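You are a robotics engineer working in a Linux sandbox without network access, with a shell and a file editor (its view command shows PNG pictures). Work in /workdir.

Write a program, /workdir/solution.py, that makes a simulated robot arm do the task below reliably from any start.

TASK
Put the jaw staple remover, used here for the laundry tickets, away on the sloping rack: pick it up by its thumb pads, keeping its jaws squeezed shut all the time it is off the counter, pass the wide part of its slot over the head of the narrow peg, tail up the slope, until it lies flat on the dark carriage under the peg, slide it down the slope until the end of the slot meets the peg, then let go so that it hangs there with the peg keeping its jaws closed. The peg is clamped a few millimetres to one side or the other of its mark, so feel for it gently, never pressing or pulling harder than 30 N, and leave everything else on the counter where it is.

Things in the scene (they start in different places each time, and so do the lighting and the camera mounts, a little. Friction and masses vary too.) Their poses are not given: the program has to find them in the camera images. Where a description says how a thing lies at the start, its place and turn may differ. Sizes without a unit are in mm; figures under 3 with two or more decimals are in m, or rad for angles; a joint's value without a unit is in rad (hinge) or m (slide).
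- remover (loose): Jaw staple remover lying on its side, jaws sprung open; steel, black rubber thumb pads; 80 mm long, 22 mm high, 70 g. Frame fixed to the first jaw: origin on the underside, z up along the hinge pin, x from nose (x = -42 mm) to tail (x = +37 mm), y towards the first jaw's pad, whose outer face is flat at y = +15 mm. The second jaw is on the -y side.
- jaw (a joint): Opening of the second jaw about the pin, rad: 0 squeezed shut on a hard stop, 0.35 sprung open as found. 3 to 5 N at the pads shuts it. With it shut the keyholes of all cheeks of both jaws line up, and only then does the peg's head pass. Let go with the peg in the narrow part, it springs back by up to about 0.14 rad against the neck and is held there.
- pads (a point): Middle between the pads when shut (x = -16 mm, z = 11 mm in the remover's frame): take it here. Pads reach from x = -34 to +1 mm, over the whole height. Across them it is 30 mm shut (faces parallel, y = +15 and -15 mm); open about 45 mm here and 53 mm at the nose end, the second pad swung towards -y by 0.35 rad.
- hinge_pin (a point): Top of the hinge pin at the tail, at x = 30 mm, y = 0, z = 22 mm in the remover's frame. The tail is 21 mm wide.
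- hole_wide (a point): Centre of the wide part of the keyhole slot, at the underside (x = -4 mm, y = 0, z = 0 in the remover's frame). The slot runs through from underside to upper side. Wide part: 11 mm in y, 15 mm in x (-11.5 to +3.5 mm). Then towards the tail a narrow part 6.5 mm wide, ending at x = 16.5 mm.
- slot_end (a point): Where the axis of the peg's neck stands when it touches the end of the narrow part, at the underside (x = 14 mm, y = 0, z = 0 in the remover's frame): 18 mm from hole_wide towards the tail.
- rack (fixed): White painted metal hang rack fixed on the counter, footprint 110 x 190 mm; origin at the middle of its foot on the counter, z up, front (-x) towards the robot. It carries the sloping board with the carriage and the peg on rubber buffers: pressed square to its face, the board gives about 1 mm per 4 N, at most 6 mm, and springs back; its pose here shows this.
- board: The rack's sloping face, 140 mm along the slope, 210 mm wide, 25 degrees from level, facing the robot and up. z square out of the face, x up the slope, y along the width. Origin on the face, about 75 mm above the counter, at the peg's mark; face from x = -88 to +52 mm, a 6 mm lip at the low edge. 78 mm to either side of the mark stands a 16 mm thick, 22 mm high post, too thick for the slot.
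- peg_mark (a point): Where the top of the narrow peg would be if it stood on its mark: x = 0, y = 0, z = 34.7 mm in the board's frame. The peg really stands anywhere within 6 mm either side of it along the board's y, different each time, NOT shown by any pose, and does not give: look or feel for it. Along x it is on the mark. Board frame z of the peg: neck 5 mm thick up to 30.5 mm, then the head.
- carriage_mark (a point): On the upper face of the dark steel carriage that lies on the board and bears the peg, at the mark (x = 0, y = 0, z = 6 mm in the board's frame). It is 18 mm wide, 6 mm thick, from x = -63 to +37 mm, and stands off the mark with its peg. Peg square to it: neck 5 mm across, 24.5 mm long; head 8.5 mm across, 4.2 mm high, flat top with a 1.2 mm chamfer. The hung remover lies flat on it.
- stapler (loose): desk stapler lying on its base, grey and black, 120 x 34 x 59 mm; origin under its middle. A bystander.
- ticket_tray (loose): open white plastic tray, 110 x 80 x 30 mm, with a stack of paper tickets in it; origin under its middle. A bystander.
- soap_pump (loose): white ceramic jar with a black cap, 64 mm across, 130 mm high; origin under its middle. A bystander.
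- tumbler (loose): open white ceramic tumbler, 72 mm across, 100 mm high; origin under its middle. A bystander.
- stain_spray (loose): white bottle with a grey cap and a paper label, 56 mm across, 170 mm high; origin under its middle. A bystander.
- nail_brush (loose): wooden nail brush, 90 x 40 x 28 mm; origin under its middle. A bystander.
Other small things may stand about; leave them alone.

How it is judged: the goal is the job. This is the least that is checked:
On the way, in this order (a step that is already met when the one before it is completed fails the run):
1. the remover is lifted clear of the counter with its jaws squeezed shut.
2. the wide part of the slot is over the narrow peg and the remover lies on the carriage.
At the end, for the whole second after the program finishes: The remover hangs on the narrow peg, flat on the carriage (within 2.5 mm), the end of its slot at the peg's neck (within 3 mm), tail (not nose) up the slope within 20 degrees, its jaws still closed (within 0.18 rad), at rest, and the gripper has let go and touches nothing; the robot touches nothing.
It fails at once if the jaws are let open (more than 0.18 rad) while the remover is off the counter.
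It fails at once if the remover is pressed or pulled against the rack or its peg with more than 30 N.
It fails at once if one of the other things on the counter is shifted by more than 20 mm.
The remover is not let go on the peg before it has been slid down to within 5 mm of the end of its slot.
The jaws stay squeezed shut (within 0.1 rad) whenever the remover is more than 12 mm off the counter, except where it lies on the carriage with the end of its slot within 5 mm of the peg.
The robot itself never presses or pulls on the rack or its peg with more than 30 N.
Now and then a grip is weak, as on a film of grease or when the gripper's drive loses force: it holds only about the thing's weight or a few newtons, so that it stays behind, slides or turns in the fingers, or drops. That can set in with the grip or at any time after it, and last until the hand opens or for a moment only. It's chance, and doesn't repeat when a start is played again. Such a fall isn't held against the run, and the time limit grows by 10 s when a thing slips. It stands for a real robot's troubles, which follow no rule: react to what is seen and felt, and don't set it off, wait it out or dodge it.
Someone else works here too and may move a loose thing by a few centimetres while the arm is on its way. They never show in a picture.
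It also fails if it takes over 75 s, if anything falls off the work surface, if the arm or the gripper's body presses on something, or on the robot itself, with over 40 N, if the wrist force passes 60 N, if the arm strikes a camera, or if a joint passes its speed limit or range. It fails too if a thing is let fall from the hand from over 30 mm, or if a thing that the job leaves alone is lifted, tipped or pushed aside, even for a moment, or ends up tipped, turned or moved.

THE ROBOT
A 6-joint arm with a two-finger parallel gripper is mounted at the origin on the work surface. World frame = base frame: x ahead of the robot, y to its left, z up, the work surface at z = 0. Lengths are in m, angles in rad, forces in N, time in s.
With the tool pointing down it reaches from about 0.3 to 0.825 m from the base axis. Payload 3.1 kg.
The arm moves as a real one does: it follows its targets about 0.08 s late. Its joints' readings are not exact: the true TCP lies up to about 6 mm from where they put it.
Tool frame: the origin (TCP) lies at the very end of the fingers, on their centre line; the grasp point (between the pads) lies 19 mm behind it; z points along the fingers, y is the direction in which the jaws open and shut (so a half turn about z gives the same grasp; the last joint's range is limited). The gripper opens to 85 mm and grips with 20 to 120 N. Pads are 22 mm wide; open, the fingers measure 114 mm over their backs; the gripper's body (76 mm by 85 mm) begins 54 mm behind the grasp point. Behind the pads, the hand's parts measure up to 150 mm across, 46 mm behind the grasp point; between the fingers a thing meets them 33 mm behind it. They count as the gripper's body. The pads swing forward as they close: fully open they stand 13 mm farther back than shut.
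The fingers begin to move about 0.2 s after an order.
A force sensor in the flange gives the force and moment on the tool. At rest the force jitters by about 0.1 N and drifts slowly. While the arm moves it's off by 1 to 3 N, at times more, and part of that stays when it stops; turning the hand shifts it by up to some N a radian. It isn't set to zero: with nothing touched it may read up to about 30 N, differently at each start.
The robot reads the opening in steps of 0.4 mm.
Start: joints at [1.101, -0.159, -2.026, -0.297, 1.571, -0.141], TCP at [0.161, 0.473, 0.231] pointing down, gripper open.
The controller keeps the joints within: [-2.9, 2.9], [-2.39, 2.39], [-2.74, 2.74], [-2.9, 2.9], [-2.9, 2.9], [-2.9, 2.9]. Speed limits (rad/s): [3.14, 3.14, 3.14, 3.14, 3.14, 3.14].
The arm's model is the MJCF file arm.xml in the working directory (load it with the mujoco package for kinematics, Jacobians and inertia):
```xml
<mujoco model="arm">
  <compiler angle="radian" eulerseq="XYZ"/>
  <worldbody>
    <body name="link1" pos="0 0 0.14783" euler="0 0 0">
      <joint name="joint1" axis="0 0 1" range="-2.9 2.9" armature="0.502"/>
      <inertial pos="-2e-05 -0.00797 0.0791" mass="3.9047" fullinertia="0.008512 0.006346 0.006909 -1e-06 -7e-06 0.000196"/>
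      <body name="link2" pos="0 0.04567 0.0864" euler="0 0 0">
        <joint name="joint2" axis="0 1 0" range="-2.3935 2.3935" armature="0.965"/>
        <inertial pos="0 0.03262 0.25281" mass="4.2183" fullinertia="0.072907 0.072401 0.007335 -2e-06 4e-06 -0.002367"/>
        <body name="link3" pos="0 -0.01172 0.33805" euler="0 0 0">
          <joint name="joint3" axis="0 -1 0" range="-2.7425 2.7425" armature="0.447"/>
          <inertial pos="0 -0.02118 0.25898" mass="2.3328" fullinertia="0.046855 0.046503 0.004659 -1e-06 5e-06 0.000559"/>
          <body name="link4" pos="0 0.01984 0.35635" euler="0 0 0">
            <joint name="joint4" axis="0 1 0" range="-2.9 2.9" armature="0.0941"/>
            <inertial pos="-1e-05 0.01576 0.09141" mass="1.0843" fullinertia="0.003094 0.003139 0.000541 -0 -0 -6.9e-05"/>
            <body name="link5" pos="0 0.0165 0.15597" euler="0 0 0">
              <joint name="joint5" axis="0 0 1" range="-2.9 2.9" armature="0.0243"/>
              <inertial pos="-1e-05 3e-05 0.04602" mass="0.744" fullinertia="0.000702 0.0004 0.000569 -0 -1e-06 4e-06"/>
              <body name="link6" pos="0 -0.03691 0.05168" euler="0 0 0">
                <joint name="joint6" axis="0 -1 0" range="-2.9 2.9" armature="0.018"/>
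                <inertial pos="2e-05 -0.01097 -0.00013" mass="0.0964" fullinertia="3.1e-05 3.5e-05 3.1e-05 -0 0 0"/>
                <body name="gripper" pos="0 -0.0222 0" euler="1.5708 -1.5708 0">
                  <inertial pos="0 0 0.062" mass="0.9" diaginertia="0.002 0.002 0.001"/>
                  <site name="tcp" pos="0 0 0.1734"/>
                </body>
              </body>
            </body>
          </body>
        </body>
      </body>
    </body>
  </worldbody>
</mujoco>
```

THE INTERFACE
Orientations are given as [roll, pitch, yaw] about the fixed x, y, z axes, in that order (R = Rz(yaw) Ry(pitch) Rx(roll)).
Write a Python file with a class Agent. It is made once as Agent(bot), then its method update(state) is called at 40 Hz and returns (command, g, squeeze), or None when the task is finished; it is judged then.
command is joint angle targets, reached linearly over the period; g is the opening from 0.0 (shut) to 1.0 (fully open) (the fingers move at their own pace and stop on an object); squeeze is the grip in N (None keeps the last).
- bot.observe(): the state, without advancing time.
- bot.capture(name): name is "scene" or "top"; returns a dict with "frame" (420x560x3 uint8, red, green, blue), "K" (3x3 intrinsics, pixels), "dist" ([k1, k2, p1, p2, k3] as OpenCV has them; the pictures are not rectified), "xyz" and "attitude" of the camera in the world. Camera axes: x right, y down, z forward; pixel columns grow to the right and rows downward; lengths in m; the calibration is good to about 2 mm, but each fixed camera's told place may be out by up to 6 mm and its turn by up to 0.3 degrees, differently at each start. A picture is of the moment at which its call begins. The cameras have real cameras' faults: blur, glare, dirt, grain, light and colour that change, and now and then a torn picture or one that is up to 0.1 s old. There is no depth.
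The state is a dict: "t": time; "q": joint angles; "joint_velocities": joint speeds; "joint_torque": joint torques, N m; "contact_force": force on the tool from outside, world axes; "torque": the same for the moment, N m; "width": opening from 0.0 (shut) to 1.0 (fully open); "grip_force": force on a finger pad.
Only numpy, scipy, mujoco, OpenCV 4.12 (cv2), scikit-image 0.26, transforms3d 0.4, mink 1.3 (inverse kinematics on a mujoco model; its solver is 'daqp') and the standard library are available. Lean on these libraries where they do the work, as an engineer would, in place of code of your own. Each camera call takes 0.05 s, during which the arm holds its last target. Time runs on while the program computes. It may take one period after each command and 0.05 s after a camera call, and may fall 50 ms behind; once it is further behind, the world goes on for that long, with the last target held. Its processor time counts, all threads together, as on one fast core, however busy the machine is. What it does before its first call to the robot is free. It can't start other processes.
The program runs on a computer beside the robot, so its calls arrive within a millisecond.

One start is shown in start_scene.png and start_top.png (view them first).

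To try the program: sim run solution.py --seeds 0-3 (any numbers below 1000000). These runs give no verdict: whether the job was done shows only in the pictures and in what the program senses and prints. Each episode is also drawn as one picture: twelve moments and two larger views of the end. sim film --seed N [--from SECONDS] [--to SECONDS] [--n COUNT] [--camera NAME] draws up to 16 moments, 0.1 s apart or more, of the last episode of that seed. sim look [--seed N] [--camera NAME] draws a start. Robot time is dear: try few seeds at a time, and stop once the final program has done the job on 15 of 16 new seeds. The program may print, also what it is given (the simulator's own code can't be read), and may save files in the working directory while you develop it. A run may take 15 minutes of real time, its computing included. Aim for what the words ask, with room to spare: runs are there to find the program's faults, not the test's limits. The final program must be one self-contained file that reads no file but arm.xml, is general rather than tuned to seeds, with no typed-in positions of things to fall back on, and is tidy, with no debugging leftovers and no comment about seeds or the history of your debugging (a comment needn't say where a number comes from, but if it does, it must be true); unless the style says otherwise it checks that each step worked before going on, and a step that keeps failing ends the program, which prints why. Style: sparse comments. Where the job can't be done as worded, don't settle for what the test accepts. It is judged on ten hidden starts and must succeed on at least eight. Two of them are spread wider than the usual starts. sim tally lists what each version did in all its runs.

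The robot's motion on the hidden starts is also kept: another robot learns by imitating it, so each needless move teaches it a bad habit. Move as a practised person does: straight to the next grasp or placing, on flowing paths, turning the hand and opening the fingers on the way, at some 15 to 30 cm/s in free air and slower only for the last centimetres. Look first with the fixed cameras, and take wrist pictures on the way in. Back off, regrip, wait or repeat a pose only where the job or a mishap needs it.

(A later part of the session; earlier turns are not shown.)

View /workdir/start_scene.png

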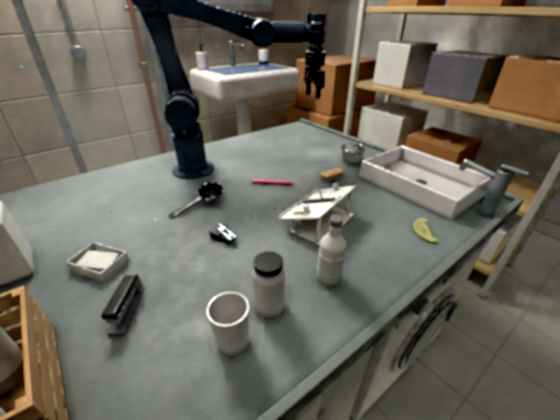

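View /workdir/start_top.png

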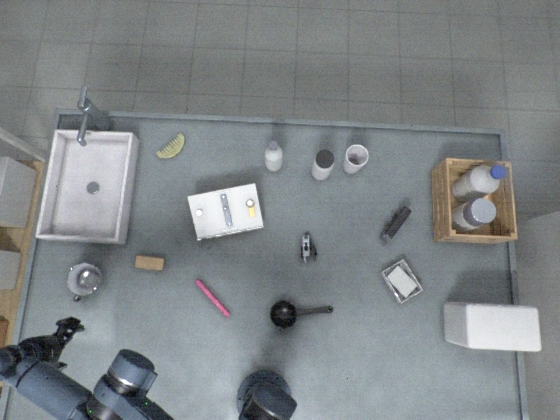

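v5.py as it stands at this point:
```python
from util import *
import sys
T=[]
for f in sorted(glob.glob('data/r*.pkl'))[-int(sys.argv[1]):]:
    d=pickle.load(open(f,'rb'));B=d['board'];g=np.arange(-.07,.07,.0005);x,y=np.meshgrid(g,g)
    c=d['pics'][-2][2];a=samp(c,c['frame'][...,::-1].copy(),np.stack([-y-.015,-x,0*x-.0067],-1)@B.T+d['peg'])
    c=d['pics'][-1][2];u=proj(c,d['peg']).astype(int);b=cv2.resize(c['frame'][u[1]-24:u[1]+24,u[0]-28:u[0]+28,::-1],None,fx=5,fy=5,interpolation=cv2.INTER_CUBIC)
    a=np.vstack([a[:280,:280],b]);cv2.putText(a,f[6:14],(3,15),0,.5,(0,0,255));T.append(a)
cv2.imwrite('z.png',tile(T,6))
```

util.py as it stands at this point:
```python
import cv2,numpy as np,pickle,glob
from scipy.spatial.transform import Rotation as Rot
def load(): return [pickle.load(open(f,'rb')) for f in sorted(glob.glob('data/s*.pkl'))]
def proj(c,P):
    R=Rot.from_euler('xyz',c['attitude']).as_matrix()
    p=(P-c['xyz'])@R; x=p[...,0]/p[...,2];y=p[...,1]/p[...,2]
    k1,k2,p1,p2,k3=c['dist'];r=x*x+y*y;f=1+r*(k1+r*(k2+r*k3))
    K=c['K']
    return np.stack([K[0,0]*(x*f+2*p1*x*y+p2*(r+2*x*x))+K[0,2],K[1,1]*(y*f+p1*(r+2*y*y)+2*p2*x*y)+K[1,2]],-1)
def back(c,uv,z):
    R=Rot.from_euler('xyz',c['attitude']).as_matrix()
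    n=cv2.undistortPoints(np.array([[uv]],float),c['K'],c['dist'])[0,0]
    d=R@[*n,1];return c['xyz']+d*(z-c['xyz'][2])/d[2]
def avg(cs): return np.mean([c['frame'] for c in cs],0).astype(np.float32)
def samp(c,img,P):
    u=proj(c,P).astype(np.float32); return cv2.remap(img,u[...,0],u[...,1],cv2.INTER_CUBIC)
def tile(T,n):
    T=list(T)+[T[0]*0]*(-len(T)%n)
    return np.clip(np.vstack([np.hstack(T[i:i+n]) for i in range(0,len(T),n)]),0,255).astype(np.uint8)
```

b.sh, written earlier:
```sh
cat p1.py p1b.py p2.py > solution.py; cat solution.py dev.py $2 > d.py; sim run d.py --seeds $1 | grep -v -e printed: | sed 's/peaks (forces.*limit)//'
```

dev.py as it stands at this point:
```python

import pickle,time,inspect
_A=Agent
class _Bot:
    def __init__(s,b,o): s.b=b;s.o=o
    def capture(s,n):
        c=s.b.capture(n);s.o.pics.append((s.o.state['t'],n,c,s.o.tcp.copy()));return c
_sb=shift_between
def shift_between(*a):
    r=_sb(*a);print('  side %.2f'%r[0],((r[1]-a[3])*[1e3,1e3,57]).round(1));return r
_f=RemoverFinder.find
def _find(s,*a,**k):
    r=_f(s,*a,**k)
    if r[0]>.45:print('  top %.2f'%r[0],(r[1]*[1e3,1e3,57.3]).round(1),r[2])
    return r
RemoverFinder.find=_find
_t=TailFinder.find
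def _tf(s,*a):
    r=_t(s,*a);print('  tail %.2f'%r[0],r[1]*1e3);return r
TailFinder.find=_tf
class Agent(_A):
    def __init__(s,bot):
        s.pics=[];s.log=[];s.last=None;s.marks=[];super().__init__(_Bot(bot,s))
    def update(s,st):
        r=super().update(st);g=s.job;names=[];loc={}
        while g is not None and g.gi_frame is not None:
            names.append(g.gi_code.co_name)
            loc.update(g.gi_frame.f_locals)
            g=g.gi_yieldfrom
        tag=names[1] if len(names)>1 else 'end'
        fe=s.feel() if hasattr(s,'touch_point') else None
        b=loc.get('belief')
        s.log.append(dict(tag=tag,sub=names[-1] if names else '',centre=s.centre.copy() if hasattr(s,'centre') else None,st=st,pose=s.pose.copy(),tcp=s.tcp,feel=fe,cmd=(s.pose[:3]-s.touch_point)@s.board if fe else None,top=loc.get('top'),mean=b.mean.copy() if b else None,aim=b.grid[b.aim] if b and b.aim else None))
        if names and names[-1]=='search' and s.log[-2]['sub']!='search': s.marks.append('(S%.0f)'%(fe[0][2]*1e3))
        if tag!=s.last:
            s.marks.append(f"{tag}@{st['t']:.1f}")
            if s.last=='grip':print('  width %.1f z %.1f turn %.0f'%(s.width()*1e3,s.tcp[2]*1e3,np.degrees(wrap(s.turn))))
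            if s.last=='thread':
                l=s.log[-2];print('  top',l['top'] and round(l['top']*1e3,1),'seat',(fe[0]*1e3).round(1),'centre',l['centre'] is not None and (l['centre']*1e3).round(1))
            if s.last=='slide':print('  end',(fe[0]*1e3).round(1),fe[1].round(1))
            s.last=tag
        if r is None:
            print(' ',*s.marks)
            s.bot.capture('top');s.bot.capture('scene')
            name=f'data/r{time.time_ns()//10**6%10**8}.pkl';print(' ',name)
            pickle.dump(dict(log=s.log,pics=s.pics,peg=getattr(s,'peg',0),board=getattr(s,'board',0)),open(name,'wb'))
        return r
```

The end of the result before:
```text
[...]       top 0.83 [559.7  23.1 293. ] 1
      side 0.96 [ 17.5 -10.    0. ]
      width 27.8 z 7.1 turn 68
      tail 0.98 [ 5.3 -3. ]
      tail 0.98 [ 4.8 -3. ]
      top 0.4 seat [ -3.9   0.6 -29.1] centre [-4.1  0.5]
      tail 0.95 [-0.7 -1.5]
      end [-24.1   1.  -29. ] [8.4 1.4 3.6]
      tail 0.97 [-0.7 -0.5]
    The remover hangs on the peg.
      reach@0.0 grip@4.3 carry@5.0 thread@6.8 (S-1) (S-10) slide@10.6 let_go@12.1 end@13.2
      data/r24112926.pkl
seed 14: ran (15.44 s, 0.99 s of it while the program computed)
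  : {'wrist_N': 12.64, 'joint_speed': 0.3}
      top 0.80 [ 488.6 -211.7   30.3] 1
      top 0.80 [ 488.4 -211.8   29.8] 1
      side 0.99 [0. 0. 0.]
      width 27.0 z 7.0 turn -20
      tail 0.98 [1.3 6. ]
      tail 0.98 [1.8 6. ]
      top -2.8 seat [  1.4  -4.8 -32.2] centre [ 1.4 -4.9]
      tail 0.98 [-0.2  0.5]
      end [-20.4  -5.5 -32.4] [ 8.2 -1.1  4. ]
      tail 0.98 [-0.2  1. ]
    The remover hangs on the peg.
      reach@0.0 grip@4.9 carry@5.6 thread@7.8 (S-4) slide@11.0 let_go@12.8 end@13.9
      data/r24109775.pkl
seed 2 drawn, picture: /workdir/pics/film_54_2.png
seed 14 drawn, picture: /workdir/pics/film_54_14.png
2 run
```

```bash
cd /workdir; cat > f3.py <<'E'
_B=Agent
class Agent(_B):
    n=0
    def update(s,st):
        r=super().update(st)
        if r and s.n<12 and (s.n or s.last=='carry' and s.tcp[2]>.012):
            s.n+=1
            return r[0],.7,r[2]
        return r
    def check_grip(s):
        if s.n and not hasattr(s,'done'):
            if not s.holding(): s.done=1;super().check_grip()
        else: super().check_grip()
E
python - <<'E'
s=open('dev.py').read()
s=s.replace("            print(' ',*s.marks)\n","            print(' ',*s.marks)\n            T=[l['st']['t'] for l in s.log];print('  gaps',[(round(a,1),round(b-a,2)) for a,b in zip(T,T[1:]) if b-a>.08])\n")
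s=s.replace("            s.bot.capture('top');","            s.state=st;s.bot.capture('top');")
open('dev.py','w').write(s)
E
sh b.sh 5-6 f3.py; sh b.sh 15-22 | grep -v drawn; python v5.py 10
```

View /workdir/z.png

```text
seed 5: ran (18.58 s, 0.48 s of it while the program computed)
  : {'wrist_N': 14.9, 'joint_speed': 0.39}
      top 0.89 [ 505.5 -136.5  337.3] 1
      top 0.87 [ 505.6 -136.6  337. ] 1
      side 0.99 [0. 0. 0.]
      width 27.0 z 6.6 turn 28
    5.7 s: the remover slipped out of the fingers.
      tail 0.57 [-7.2 -4.5]
      tail 0.56 [-7.2 -4.5]
      tail 0.57 [-7.2 -4.5]
      top 0.87 [409.5 -59.4 345.4] 1
      top 0.88 [409.5 -59.4 345.4] 1
      side 1.00 [0. 0. 0.]
      width 27.4 z 6.4 turn 19
      tail 0.96 [ 0.3 -1. ]
      top None seat [ -0.2   1.  -33.1] centre [-0.3  1. ]
      tail 0.94 [-0.2 -0.5]
      end [-19.3   1.1 -33.1] [8.5 0.  4.2]
      tail 0.92 [-0.7  0. ]
    The remover hangs on the peg.
      reach@0.0 grip@3.9 carry@4.6 recover@5.7 reach@6.8 grip@9.3 carry@10.0 thread@11.9 slide@14.5 let_go@16.0 end@17.1
      gaps [(0.0, 0.53), (6.8, 0.56)]
      data/r24185127.pkl
seed 6: ran (24.48 s, 0.68 s of it while the program computed)
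  : {'wrist_N': 9.7, 'joint_speed': 0.59}
      top 0.91 [ 556.2 -148.6  339.8] 1
      top 0.91 [ 556.1 -148.5  339.6] 1
      side 0.92 [0. 0. 0.]
      width 27.0 z 6.5 turn 36
    5.9 s: the remover slipped out of the fingers.
      tail 0.63 [-11.7  -6. ]
      tail 0.72 [-14.2  -6.5]
      tail 0.61 [-11.2  -5.5]
      top 0.88 [514.5 -64.8 205.8] -1
      top 0.88 [514.2 -65.  205.7] -1
      side 0.97 [0. 0. 0.]
      width 27.0 z 6.6 turn -170
      tail 0.64 [  4.8 -16. ]
      tail 0.63 [11.3  1. ]
      top None seat [ -0.   -1.2 -33.9] centre [-0.3 -2. ]
      tail 0.72 [11.8  1. ]
      end [-19.2   1.5 -34. ] [ 8.4 -0.8  4.1]
      tail 0.72 [11.3  1.5]
      tail 0.73 [13.8 -8. ]
      tail 0.72 [13.3 -7.5]
    19.4 s: the remover is not seen on the peg.
      tail 0.70 [14.3 -7.5]
      tail 0.71 [12.3  2. ]
      tail 0.72 [12.3  2. ]
      top 0.54 [ 259.7 -187.9  311.4] -1
      top 0.54 [ 259.4 -188.2  310.6] -1
    Stopping: the remover is not seen lying flat on the counter.
      reach@0.0 grip@4.1 carry@4.8 recover@5.9 reach@7.1 grip@10.4 carry@11.1 thread@13.8 (S-15) slide@16.7 let_go@18.2 recover@19.4 find_again@21.3 end@22.9
      gaps [(0.0, 0.59), (7.1, 0.58), (14.0, 0.12), (19.4, 0.17), (21.3, 0.43)]
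      data/r24200550.pkl
seed 5 drawn, picture: /workdir/pics/film_56_5.png
seed 6 drawn, picture: /workdir/pics/film_56_6.png
2 run
seed 15: ran (13.93 s, 0.76 s of it while the program computed)
  : {'wrist_N': 11.98, 'joint_speed': 0.28}
      top 0.77 [ 553.6 -184.1    6. ] 1
      top 0.74 [ 553.6 -184.2    6.1] 1
      side 0.93 [0. 0. 0.]
      width 27.0 z 6.6 turn 2
      tail 0.99 [2.3 3. ]
      top None seat [ -2.1  -2.7 -31.1] centre [-2.3 -2.8]
      tail 0.98 [-0.2 -0.5]
      end [-20.8  -3.3 -30.9] [ 7.6 -0.1  2.7]
      tail 0.99 [-0.2  0.5]
    The remover hangs on the peg.
      reach@0.0 grip@4.7 carry@5.4 thread@7.4 slide@9.9 let_go@11.3 end@12.5
      gaps [(0.0, 0.98)]
      data/r24264004.pkl
seed 16: ran (13.71 s, 0.41 s of it while the program computed)
  : {'wrist_N': 9.86, 'joint_speed': 0.44}; upsets: ['remover was moved 20 mm at 2.9 s']
      top 0.89 [ 492.3 -178.2  260. ] 1
      top 0.89 [ 492.3 -178.2  260. ] 1
      side 0.97 [20.  -2.5  0. ]
      width 27.0 z 7.3 turn 103
      tail 0.93 [-5.2 -3. ]
      top None seat [  5.4   5.1 -33.8] centre [5.2 5.1]
      tail 0.90 [0.3 1.5]
      end [-13.6   5.1 -34.1] [ 9.1 -0.5  3.5]
      tail 0.93 [0.3 1.5]
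    The remover hangs on the peg.
      reach@0.0 grip@4.3 carry@5.0 thread@7.0 slide@9.7 let_go@11.1 end@12.3
      gaps [(0.0, 0.63)]
      data/r24262393.pkl
seed 17: ran (13.97 s, 0.7 s of it while the program computed)
  : {'wrist_N': 9.54, 'joint_speed': 0.36}
      top 0.82 [ 514.5 -131.9   30.9] 1
      top 0.79 [ 514.4 -131.9   30.7] 1
      side 1.00 [0. 0. 0.]
      width 27.0 z 6.5 turn -32
      tail 0.95 [-0.7  4. ]
      top None seat [  0.9  -6.7 -34.3] centre [ 0.7 -6.7]
      tail 0.91 [ 0.8 -2.5]
      end [-18.1  -5.5 -34.5] [8.  0.4 3.8]
      tail 0.93 [ 0.3 -0.5]
    The remover hangs on the peg.
      reach@0.0 grip@4.5 carry@5.1 thread@7.2 slide@9.9 let_go@11.4 end@12.5
      gaps [(0.0, 0.93)]
      data/r24265306.pkl
seed 18: ran (13.7 s, 0.75 s of it while the program computed)
  : {'wrist_N': 8.75, 'joint_speed': 0.34}; upsets: ['remover was moved 35 mm at 3.2 s']
      top 0.92 [468.3 -88.3  13.2] 1
      top 0.91 [468.4 -88.4  13.4] 1
      side 0.78 [30.  17.5  0. ]
      width 27.0 z 6.5 turn -17
      tail 0.97 [1.3 1.5]
      top None seat [ -1.   -1.4 -31.8] centre [-1.3 -1.5]
      tail 0.98 [ 0.3 -0.5]
      end [-20.   -1.5 -32.1] [7.9 0.8 3.3]
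      tail 0.99 [0.8 1.5]
    The remover hangs on the peg.
      reach@0.0 grip@4.3 carry@5.0 thread@7.0 slide@9.6 let_go@11.1 end@12.2
      gaps [(0.0, 0.97)]
      data/r24257263.pkl
seed 19: ran (13.57 s, 0.1 s of it while the program computed)
  : {'wrist_N': 11.4, 'joint_speed': 0.53}
      top 0.89 [471.3 -23.8  95.7] 1
      top 0.89 [471.3 -23.8  95.9] 1
      side 1.00 [0. 0. 0.]
      width 27.4 z 6.3 turn -103
      tail 0.98 [2.3 8.5]
      top None seat [ -2.2  -5.9 -30.6] centre [-2.3 -6.4]
      tail 0.93 [-1.2  1. ]
      end [-22.6  -7.8 -30.5] [7.3 0.8 2.6]
      tail 0.93 [-0.7  1. ]
    The remover hangs on the peg.
      reach@0.0 grip@3.7 carry@4.4 thread@6.6 slide@9.4 let_go@11.0 end@12.1
      gaps [(0.0, 0.33)]
      data/r24293139.pkl
seed 20: ran (30.12 s, 0.34 s of it while the program computed)
  : {'wrist_N': 21.71, 'joint_speed': 0.55}; upsets: ['remover was moved 26 mm at 2.8 s']
      top 0.85 [ 429.3 -151.7  150.3] 1
      top 0.84 [ 407.7 -135.9  150.2] 1
      side 0.99 [0. 0. 0.]
    4.9 s: no firm grip on the pads (width 33 mm).
      width 32.7 z 7.3 turn -151
      tail 0.67 [-3.2 -2.5]
      tail 0.66 [-3.2 -2.5]
      tail 0.63 [-3.7 -2.5]
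      top 0.87 [ 405.  -141.5  159.6] 1
      side 1.00 [0. 0. 0.]
      width 27.8 z 7.1 turn -161
    12.0 s: the remover hangs low in the fingers and met the rack.
      tail 0.66 [-3.2 -2.5]
      tail 0.65 [-3.2 -2.5]
      tail 0.66 [-3.2 -2.5]
      top 0.85 [ 405.8 -146.3  160.9] 1
      side 1.00 [0. 0. 0.]
      width 27.4 z 7.0 turn -162
      tail 0.98 [ 4.8 -6.5]
      top None seat [ -4.5   4.3 -32.2] centre [-4.8  4.3]
      tail 0.92 [ 0.3 -1. ]
      end [-23.9   5.9 -32. ] [7.3 0.6 2.3]
      tail 0.92 [0.3 0.5]
    The remover hangs on the peg.
      reach@0.0 grip@4.2 recover@4.9 reach@6.9 grip@8.9 carry@9.6 recover@12.0 reach@17.9 grip@19.9 carry@20.6 thread@23.3 slide@25.9 let_go@27.5 end@28.7
      gaps [(0.0, 0.35), (6.9, 0.46), (17.9, 0.51)]
      data/r24332514.pkl
seed 21: ran (13.37 s, 0.19 s of it while the program computed)
  : {'wrist_N': 12.78, 'joint_speed': 0.31}
      top 0.86 [ 546.1 -184.7   19.9] 1
      top 0.83 [ 545.9 -184.7   19.3] 1
      side 1.00 [0. 0. 0.]
      width 27.4 z 6.7 turn -21
      tail 0.98 [1.3 5.5]
      top None seat [ -1.1  -5.4 -28.6] centre [-1.3 -5.5]
      tail 0.96 [-0.7  0. ]
      end [-20.5  -5.5 -28.7] [8.4 0.2 4.3]
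      tail 0.97 [-0.7  0.5]
    The remover hangs on the peg.
      reach@0.0 grip@4.1 carry@4.8 thread@7.0 slide@9.3 let_go@10.8 end@11.9
      gaps [(0.0, 0.42)]
      data/r24301882.pkl
seed 22: ran (13.91 s, 0.18 s of it while the program computed)
  : {'wrist_N': 13.16, 'joint_speed': 0.42}
      top 0.86 [ 452.1 -129.6  213.4] 1
      top 0.85 [ 452.1 -129.6  213.3] 1
      side 0.99 [0. 0. 0.]
      width 27.4 z 6.8 turn 147
      tail 0.97 [ 2.3 -2.5]
      top None seat [ -2.1   2.5 -32.9] centre [-2.3  2.5]
      tail 0.96 [-0.7 -1. ]
      end [-21.4   2.2 -33. ] [8.4 1.3 3.6]
      tail 0.96 [-0.7  0.5]
    The remover hangs on the peg.
      reach@0.0 grip@4.0 carry@4.7 thread@7.3 slide@9.9 let_go@11.3 end@12.5
      gaps [(0.0, 0.41)]
      data/r24302712.pkl
8 run
```

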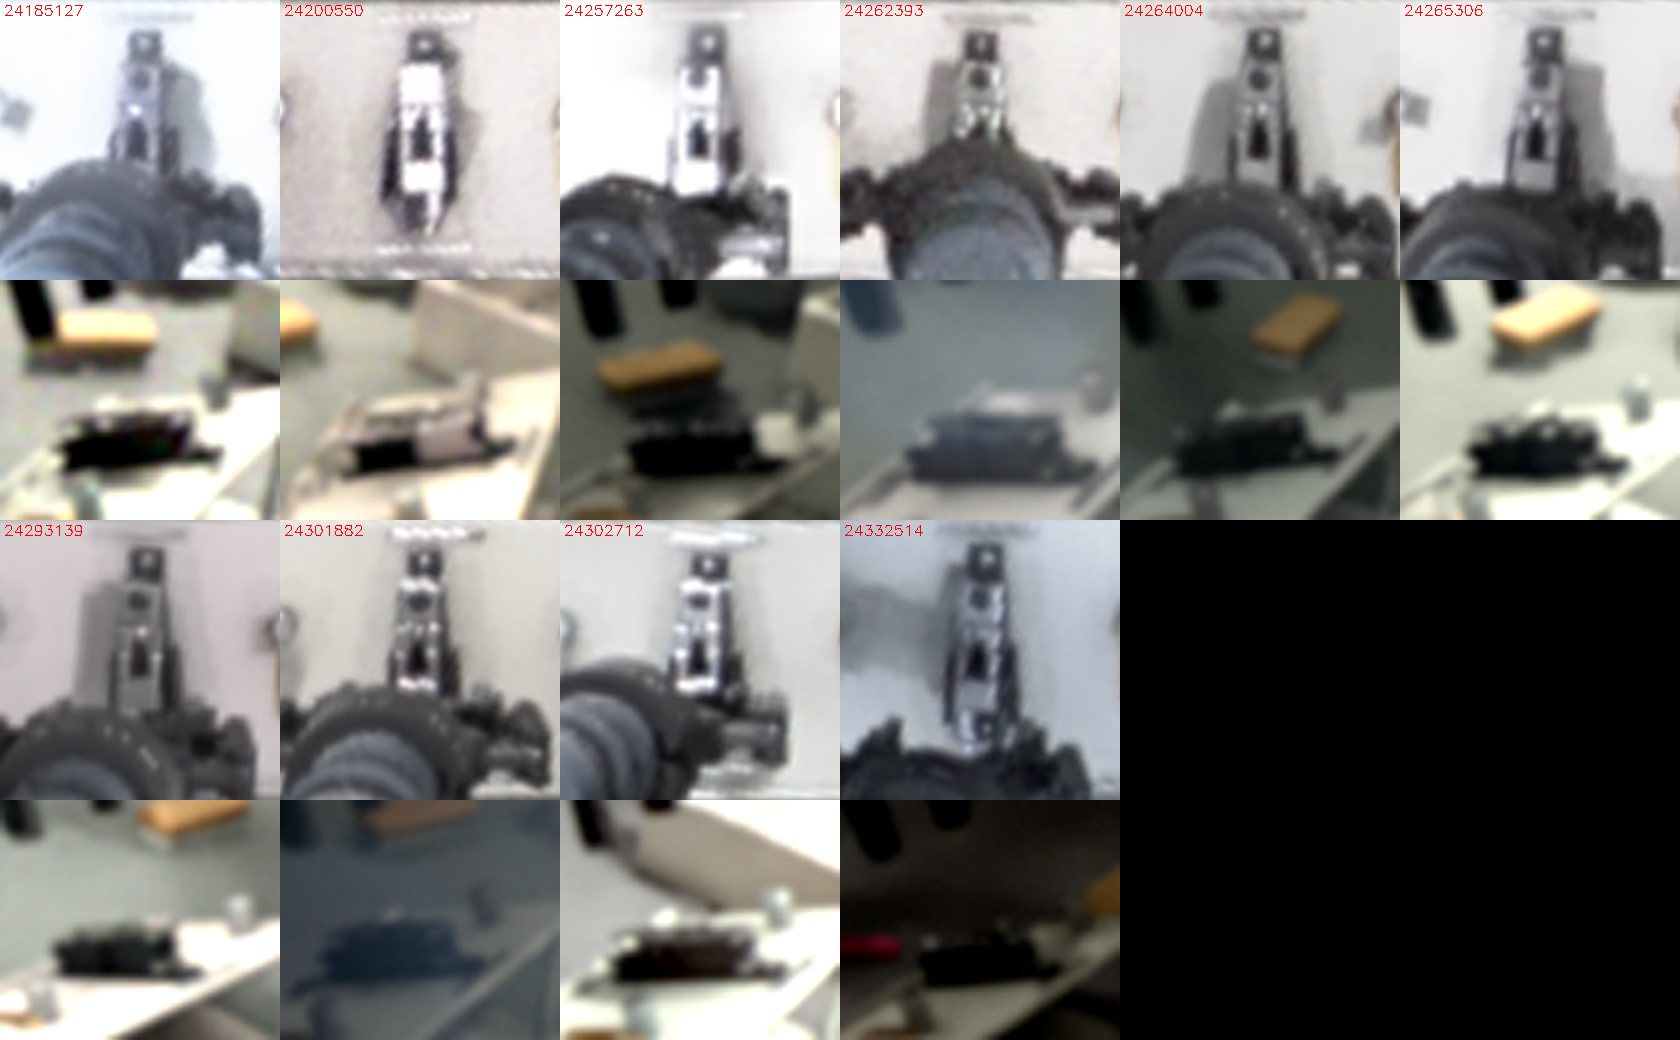

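```bash
cd /workdir; python - <<'E'
from util import *
np.set_printoptions(precision=2,suppress=True,linewidth=200)
L=pickle.load(open('data/r24332514.pkl','rb'))['log']
for l in L:
    s=l['st'];t=s['t']
    if 4.1<t<5.3 or 9.3<t<9.7 or 11.3<t<12.3: print('%.2f'%t,l['tag'],(l['tcp']*1e3).round(1),s['q'][5].round(2),s['contact_force'],s['torque'],'%.1f %.0f'%(s['width']*85,s['grip_force']),l['feel'] and (l['feel'][0]*1e3).round(0))
E
sim film --seed 20 --from 11.2 --to 12.4 --n 6 --camera scene
```

```text
4.12 reach [ 420.1 -134.8   10.8] 2.77 [  3.01 -11.86   0.65] [-0.09 -0.05 -0.16] 85.2 0 None
4.15 reach [ 420.1 -134.8    9.1] 2.77 [  2.93 -12.32   0.95] [-0.09 -0.05 -0.17] 85.2 0 None
4.17 reach [ 420.1 -134.8    7.7] 2.77 [  2.6  -12.32   0.94] [-0.09 -0.05 -0.16] 85.2 0 None
4.20 reach [ 420.2 -134.9    6.6] 2.77 [  2.72 -12.34   0.82] [-0.09 -0.05 -0.16] 85.2 0 None
4.22 grip [ 420.4 -135.     6. ] 2.77 [  2.96 -11.95   0.71] [-0.1  -0.03 -0.16] 85.2 0 None
4.25 grip [ 420.6 -135.2    5.5] 2.77 [  3.27 -12.01   1.52] [-0.09 -0.06 -0.17] 85.2 0 None
4.28 grip [ 420.8 -135.2    5.3] 2.78 [  3.2  -12.27   1.26] [-0.09 -0.06 -0.17] 85.2 0 None
4.30 grip [ 420.9 -135.2    5. ] 2.78 [  2.9  -12.08   1.18] [-0.1  -0.05 -0.17] 85.2 0 None
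4.33 grip [ 421.  -135.2    5. ] 2.78 [  3.07 -11.78   1.41] [-0.09 -0.06 -0.17] 85.2 0 None
4.35 grip [ 421.2 -135.3    5.1] 2.78 [  2.89 -11.64   1.44] [-0.1  -0.06 -0.16] 85.2 0 None
4.38 grip [ 421.3 -135.3    5.1] 2.78 [  2.7  -11.71   2.03] [-0.09 -0.05 -0.15] 85.2 0 None
4.40 grip [ 421.4 -135.3    5.1] 2.78 [  2.85 -11.83   1.97] [-0.08 -0.05 -0.15] 85.2 0 None
4.42 grip [ 421.4 -135.3    5.1] 2.78 [  2.68 -11.74   1.89] [-0.08 -0.05 -0.16] 85.2 0 None
4.45 grip [ 421.5 -135.4    5.2] 2.78 [  2.73 -11.85   1.66] [-0.09 -0.06 -0.15] 82.5 0 None
4.47 grip [ 421.5 -135.4    5.2] 2.78 [  2.5  -11.74   1.73] [-0.09 -0.05 -0.16] 79.5 0 None
4.50 grip [ 421.5 -135.4    5.2] 2.78 [  2.64 -11.77   1.65] [-0.1  -0.04 -0.16] 76.0 0 None
4.53 grip [ 421.5 -135.4    5.1] 2.78 [  2.68 -11.77   1.68] [-0.09 -0.05 -0.14] 73.0 0 None
4.55 grip [ 421.5 -135.4    5.1] 2.78 [  2.45 -11.72   1.73] [-0.09 -0.04 -0.15] 69.6 0 None
4.58 grip [ 421.6 -135.4    5.1] 2.78 [  2.73 -11.93   1.67] [-0.1  -0.04 -0.16] 65.8 0 None
4.60 grip [ 421.6 -135.4    5.1] 2.78 [  2.69 -11.95   1.58] [-0.09 -0.05 -0.16] 62.4 0 None
4.62 grip [ 421.6 -135.4    5.1] 2.78 [  2.72 -11.94   1.4 ] [-0.09 -0.05 -0.16] 58.9 0 None
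4.65 grip [ 422.1 -134.5    5.1] 2.78 [  1.55 -11.55   1.96] [-0.01  0.01 -0.15] 55.1 0 None
4.67 grip [ 422.4 -133.9    5.1] 2.78 [  2.   -11.97   4.84] [ 0.02 -0.04 -0.16] 51.3 4 None
4.70 grip [ 423.  -133.9    5.7] 2.78 [  2.67 -12.41   5.79] [-0.15 -0.04 -0.14] 47.5 4 None
4.72 grip [ 423.5 -134.     6.2] 2.78 [  4.34 -12.34   8.02] [-0.33 -0.31 -0.14] 43.7 5 None
4.75 grip [ 423.6 -134.7    6.5] 2.78 [  3.68 -12.34  11.51] [-0.29 -0.33 -0.14] 39.9 7 None
4.78 grip [ 423.5 -135.6    6.9] 2.78 [  3.   -12.47  15.53] [-0.16 -0.1  -0.22] 36.1 16 None
4.80 grip [ 423.7 -135.9    7.2] 2.78 [  1.68 -10.41  16.07] [ 0.07  0.23 -0.26] 33.1 35 None
4.83 grip [ 423.8 -135.9    7.2] 2.78 [-0.68 -9.5  22.8 ] [ 0.17  0.63 -0.25] 33.1 34 None
4.85 grip [ 423.8 -135.8    7.3] 2.78 [ -0.29 -10.    22.08] [ 0.08  0.53 -0.22] 32.7 34 None
4.88 recover [ 423.8 -135.8    7.3] 2.78 [-0.81 -9.64 22.68] [ 0.2   0.67 -0.21] 32.7 33 None
4.90 recover [ 423.8 -135.9    7.3] 2.78 [-1.11 -9.72 22.34] [ 0.17  0.7  -0.2 ] 32.7 33 None
4.92 recover [ 423.8 -135.9    7.3] 2.78 [-1.11 -9.36 22.86] [ 0.19  0.67 -0.2 ] 32.7 33 None
4.95 recover [ 423.8 -135.8    7.3] 2.78 [-0.83 -9.46 22.79] [ 0.17  0.66 -0.2 ] 32.7 33 None
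4.97 recover [ 423.8 -135.9    7.3] 2.78 [-1.15 -9.56 22.62] [ 0.19  0.67 -0.2 ] 32.7 33 None
5.00 recover [ 423.8 -135.9    7.3] 2.78 [-1.01 -9.59 22.65] [ 0.19  0.68 -0.21] 32.7 33 None
5.03 recover [ 423.8 -135.9    7.3] 2.78 [-1.2  -9.62 22.62] [ 0.18  0.68 -0.2 ] 32.7 33 None
5.05 recover [ 423.8 -135.9    7.3] 2.78 [-1.1  -9.65 22.79] [ 0.18  0.67 -0.2 ] 32.7 33 None
5.08 recover [ 423.8 -135.8    7.3] 2.78 [-1.01 -9.57 22.76] [ 0.19  0.68 -0.2 ] 32.7 33 None
5.10 recover [ 423.7 -134.9    6.6] 2.78 [  5.38 -12.41   3.9 ] [-0.16 -0.27 -0.16] 35.4 2 None
5.12 recover [ 422.8 -133.5    5.3] 2.78 [ 3.33 -8.45 -0.41] [ 0.21 -0.17 -0.18] 38.8 2 None
5.15 recover [ 422.2 -133.8    5.1] 2.78 [  1.87 -11.67  -1.07] [-0.09  0.08 -0.15] 42.2 1 None
5.17 recover [ 422.6 -134.1    5.6] 2.78 [  3.23 -11.52   1.04] [-0.09 -0.07 -0.15] 46.0 1 None
5.20 recover [ 422.7 -134.2    5.7] 2.78 [  3.23 -12.81   1.88] [-0.12 -0.11 -0.16] 49.8 1 None
5.22 recover [ 422.3 -134.1    5.3] 2.78 [  2.35 -12.4    1.93] [-0.08 -0.02 -0.17] 53.2 0 None
5.25 recover [ 422.  -134.1    5. ] 2.78 [  2.35 -11.9    0.51] [-0.09 -0.02 -0.16] 57.0 0 None
5.28 recover [ 422.1 -134.2    5.1] 2.78 [  2.62 -12.28   0.97] [-0.11 -0.04 -0.16] 60.5 0 None
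9.31 grip [ 419.9 -137.6    5.5] 2.77 [ 3.32 -9.26  1.91] [ 0.21 -0.12 -0.15] 55.1 0 None
9.33 grip [ 420.  -137.2    5.5] 2.77 [  2.35 -12.48   1.88] [-0.05 -0.05 -0.16] 51.3 0 None
9.36 grip [ 420.3 -137.2    5.7] 2.77 [  2.72 -10.71   6.71] [ 0.04 -0.1  -0.15] 47.5 3 None
9.38 grip [ 420.6 -137.8    6.2] 2.77 [  2.47 -12.53   8.28] [-0.13 -0.05 -0.19] 43.7 4 None
9.41 grip [ 420.9 -138.1    6.6] 2.77 [  5.4  -10.56   9.59] [ 0.13 -0.4  -0.2 ] 39.9 4 None
9.43 grip [ 421.  -138.1    6.6] 2.77 [  4.5  -11.37   9.45] [ 0.06 -0.35 -0.2 ] 36.1 5 None
9.46 grip [ 421.  -137.8    6.6] 2.77 [  3.73 -11.88  10.06] [ 0.08 -0.23 -0.2 ] 31.9 6 None
9.48 grip [ 421.4 -137.7    7. ] 2.77 [ 1.17 -9.13 15.38] [ 0.48  0.32 -0.2 ] 28.1 37 None
9.51 grip [ 421.5 -137.8    7. ] 2.77 [ 0.28 -8.33 20.27] [ 0.59  0.42 -0.15] 28.1 36 None
9.53 grip [ 421.5 -137.8    7.1] 2.77 [ 0.56 -9.16 16.86] [ 0.55  0.39 -0.14] 27.8 36 None
9.56 carry [ 421.5 -137.8    7.1] 2.77 [ 0.17 -9.18 17.72] [ 0.43  0.52 -0.13] 27.8 36 [-130. -294.  -54.]
9.58 carry [ 421.5 -137.8    7. ] 2.77 [ 0.08 -8.42 18.32] [ 0.63  0.49 -0.12] 27.8 36 [-130. -294.  -54.]
9.61 carry [ 421.5 -137.8    7.1] 2.77 [ 0.47 -9.15 17.28] [ 0.42  0.43 -0.13] 27.8 36 [-130. -294.  -54.]
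9.63 carry [ 421.5 -137.8    7.2] 2.77 [  3.15 -10.3   10.7 ] [ 0.29 -0.09 -0.16] 27.8 37 [-130. -294.  -54.]
9.66 carry [ 421.3 -137.8    7.3] 2.77 [  6.09 -12.17   4.78] [-0.11 -0.63 -0.18] 27.8 37 [-130. -294.  -54.]
9.68 carry [ 420.6 -137.6    7.3] 2.77 [  5.03 -12.47   3.25] [-0.17 -0.37 -0.18] 27.8 37 [-131. -294.  -53.]
11.31 carry [430.8  36.  163.8] 0.76 [ 14.27 -12.36   2.92] [-0.25  0.08  0.28] 27.8 37 [ -31. -124.   73.]
11.33 carry [431.2  39.7 164.3] 0.72 [ 13.88 -10.34   2.69] [-0.21  0.08  0.29] 27.8 37 [ -30. -120.   73.]
11.36 carry [431.7  43.2 164.9] 0.68 [ 13.67 -10.89   2.81] [-0.26  0.09  0.29] 27.8 37 [ -29. -117.   73.]
11.38 carry [432.1  46.8 165.3] 0.64 [ 14.59 -12.3    3.48] [-0.28  0.11  0.29] 27.8 37 [ -28. -114.   73.]
11.41 carry [432.6  50.5 165.7] 0.61 [ 14.9  -11.84   2.91] [-0.27  0.1   0.3 ] 27.8 37 [ -27. -110.   73.]
11.43 carry [433.1  54.3 166.1] 0.57 [ 14.75 -10.99   2.16] [-0.25  0.1   0.29] 27.8 37 [ -26. -106.   73.]
11.46 carry [433.6  58.1 166.4] 0.53 [ 15.53 -10.48   2.54] [-0.25  0.1   0.28] 27.8 37 [ -25. -103.   73.]
11.48 carry [434.1  62.  166.7] 0.49 [ 15.7  -10.27   2.61] [-0.25  0.11  0.3 ] 27.8 37 [-23. -99.  72.]
11.51 carry [434.7  65.9 166.9] 0.45 [14.83 -8.89  3.  ] [-0.25  0.12  0.29] 27.8 37 [-22. -95.  72.]
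11.53 carry [435.3  70.  167. ] 0.42 [14.11 -9.86  3.08] [-0.26  0.14  0.29] 27.8 37 [-21. -91.  72.]
11.56 carry [435.9  74.1 167.1] 0.38 [14.86 -9.66  3.87] [-0.26  0.13  0.29] 27.8 37 [-20. -87.  71.]
11.58 carry [436.5  78.4 167.1] 0.35 [14.7  -8.34  3.51] [-0.24  0.13  0.28] 27.8 37 [-19. -83.  71.]
11.61 carry [437.2  82.8 167.1] 0.31 [14.45 -7.73  3.1 ] [-0.24  0.14  0.28] 27.8 37 [-18. -79.  70.]
11.63 carry [437.9  87.3 166.9] 0.28 [14.46 -7.48  3.03] [-0.25  0.13  0.27] 27.8 37 [-16. -74.  69.]
11.66 carry [438.5  91.9 166.4] 0.25 [14.56 -6.71  4.63] [-0.25  0.1   0.27] 27.8 37 [-15. -70.  68.]
11.68 carry [438.8  96.7 165.3] 0.21 [14.09 -7.59  3.22] [-0.24  0.13  0.29] 27.8 37 [-15. -65.  67.]
11.71 carry [439.  101.5 163.9] 0.18 [14.31 -6.44  3.09] [-0.23  0.14  0.27] 27.8 37 [-15. -61.  65.]
11.73 carry [439.  106.3 162. ] 0.16 [12.79 -6.63  2.29] [-0.22  0.2   0.29] 27.8 37 [-15. -56.  63.]
11.76 carry [439.3 111.1 160.3] 0.13 [12.39 -6.06  1.6 ] [-0.22  0.23  0.27] 27.8 37 [-15. -51.  61.]
11.78 carry [440.  116.  158.9] 0.11 [12.05 -4.55  2.46] [-0.22  0.23  0.27] 27.8 37 [-14. -46.  59.]
11.81 carry [441.  120.8 157.8] 0.1 [12.03 -4.04  2.64] [-0.21  0.19  0.27] 27.8 37 [-13. -42.  58.]
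11.83 carry [442.1 125.5 156.6] 0.08 [12.6  -4.17  2.37] [-0.21  0.18  0.27] 27.8 37 [-12. -37.  56.]
11.86 carry [443.3 130.2 155.1] 0.07 [12.41 -3.06  2.49] [-0.19  0.19  0.27] 27.8 37 [-11. -33.  54.]
11.88 carry [444.4 134.9 153.5] 0.06 [13.29 -4.49  3.13] [-0.21  0.17  0.26] 27.8 37 [-10. -28.  51.]
11.91 carry [445.5 139.4 151.7] 0.06 [12.46 -3.71  2.66] [-0.19  0.2   0.25] 27.8 37 [ -9. -24.  49.]
11.93 carry [446.6 143.8 149.7] 0.05 [12.47 -3.64  1.82] [-0.19  0.2   0.26] 27.8 37 [ -8. -20.  47.]
11.96 carry [447.6 148.1 147.7] 0.05 [11.98 -4.56  3.13] [-0.19  0.18  0.25] 27.8 37 [ -7. -16.  44.]
11.98 carry [448.6 152.3 145.5] 0.05 [12.35 -3.99  2.54] [-0.2   0.19  0.26] 27.8 37 [ -7. -12.  41.]
12.01 recover [449.5 156.7 143.3] 0.05 [11.25  2.2   2.55] [0.51 0.31 0.63] 27.8 37 [-6. -8. 39.]
12.03 recover [450.8 158.4 141. ] 0.05 [12.76 -4.86  3.46] [-0.18  0.14  0.26] 27.8 37 [-6. -6. 36.]
12.06 recover [451.5 159.8 138.5] 0.05 [12.91 -3.5   1.4 ] [-0.13  0.15  0.27] 27.8 37 [-6. -5. 33.]
12.08 recover [451.6 160.5 136.9] 0.05 [12.47 -3.92  0.94] [-0.19  0.27  0.27] 27.8 37 [-7. -4. 32.]
12.11 recover [451.7 160.7 136.7] 0.05 [12.65 -4.09 -0.33] [-0.19  0.31  0.28] 27.8 37 [-6. -4. 31.]
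12.13 recover [452.4 160.7 138.1] 0.05 [12.87 -4.13  2.25] [-0.19  0.21  0.26] 27.8 37 [-5. -4. 32.]
12.16 recover [452.9 160.5 139.8] 0.05 [13.53 -3.75  1.66] [-0.14  0.13  0.26] 27.8 37 [-4. -4. 34.]
12.18 recover [453.  159.9 141.6] 0.05 [11.19 -3.86  0.7 ] [-0.16  0.27  0.25] 27.8 37 [-3. -5. 35.]
12.21 recover [453.4 158.7 143.9] 0.05 [12.01 -2.15  0.75] [-0.06  0.31  0.33] 27.8 37 [-2. -6. 37.]
12.23 recover [454.2 156.4 147. ] 0.05 [13.18 -3.12  2.14] [-0.1   0.13  0.29] 27.8 37 [-1. -9. 40.]
12.26 recover [454.5 153.8 149.8] 0.05 [13.44 -3.89  3.98] [-0.15  0.07  0.27] 27.8 37 [  1. -11.  43.]
12.28 recover [454.  150.7 151.7] 0.05 [13.29 -3.24  3.17] [-0.08  0.13  0.31] 27.8 37 [  0. -14.  45.]
picture: /workdir/pics/part_2_20.png
```

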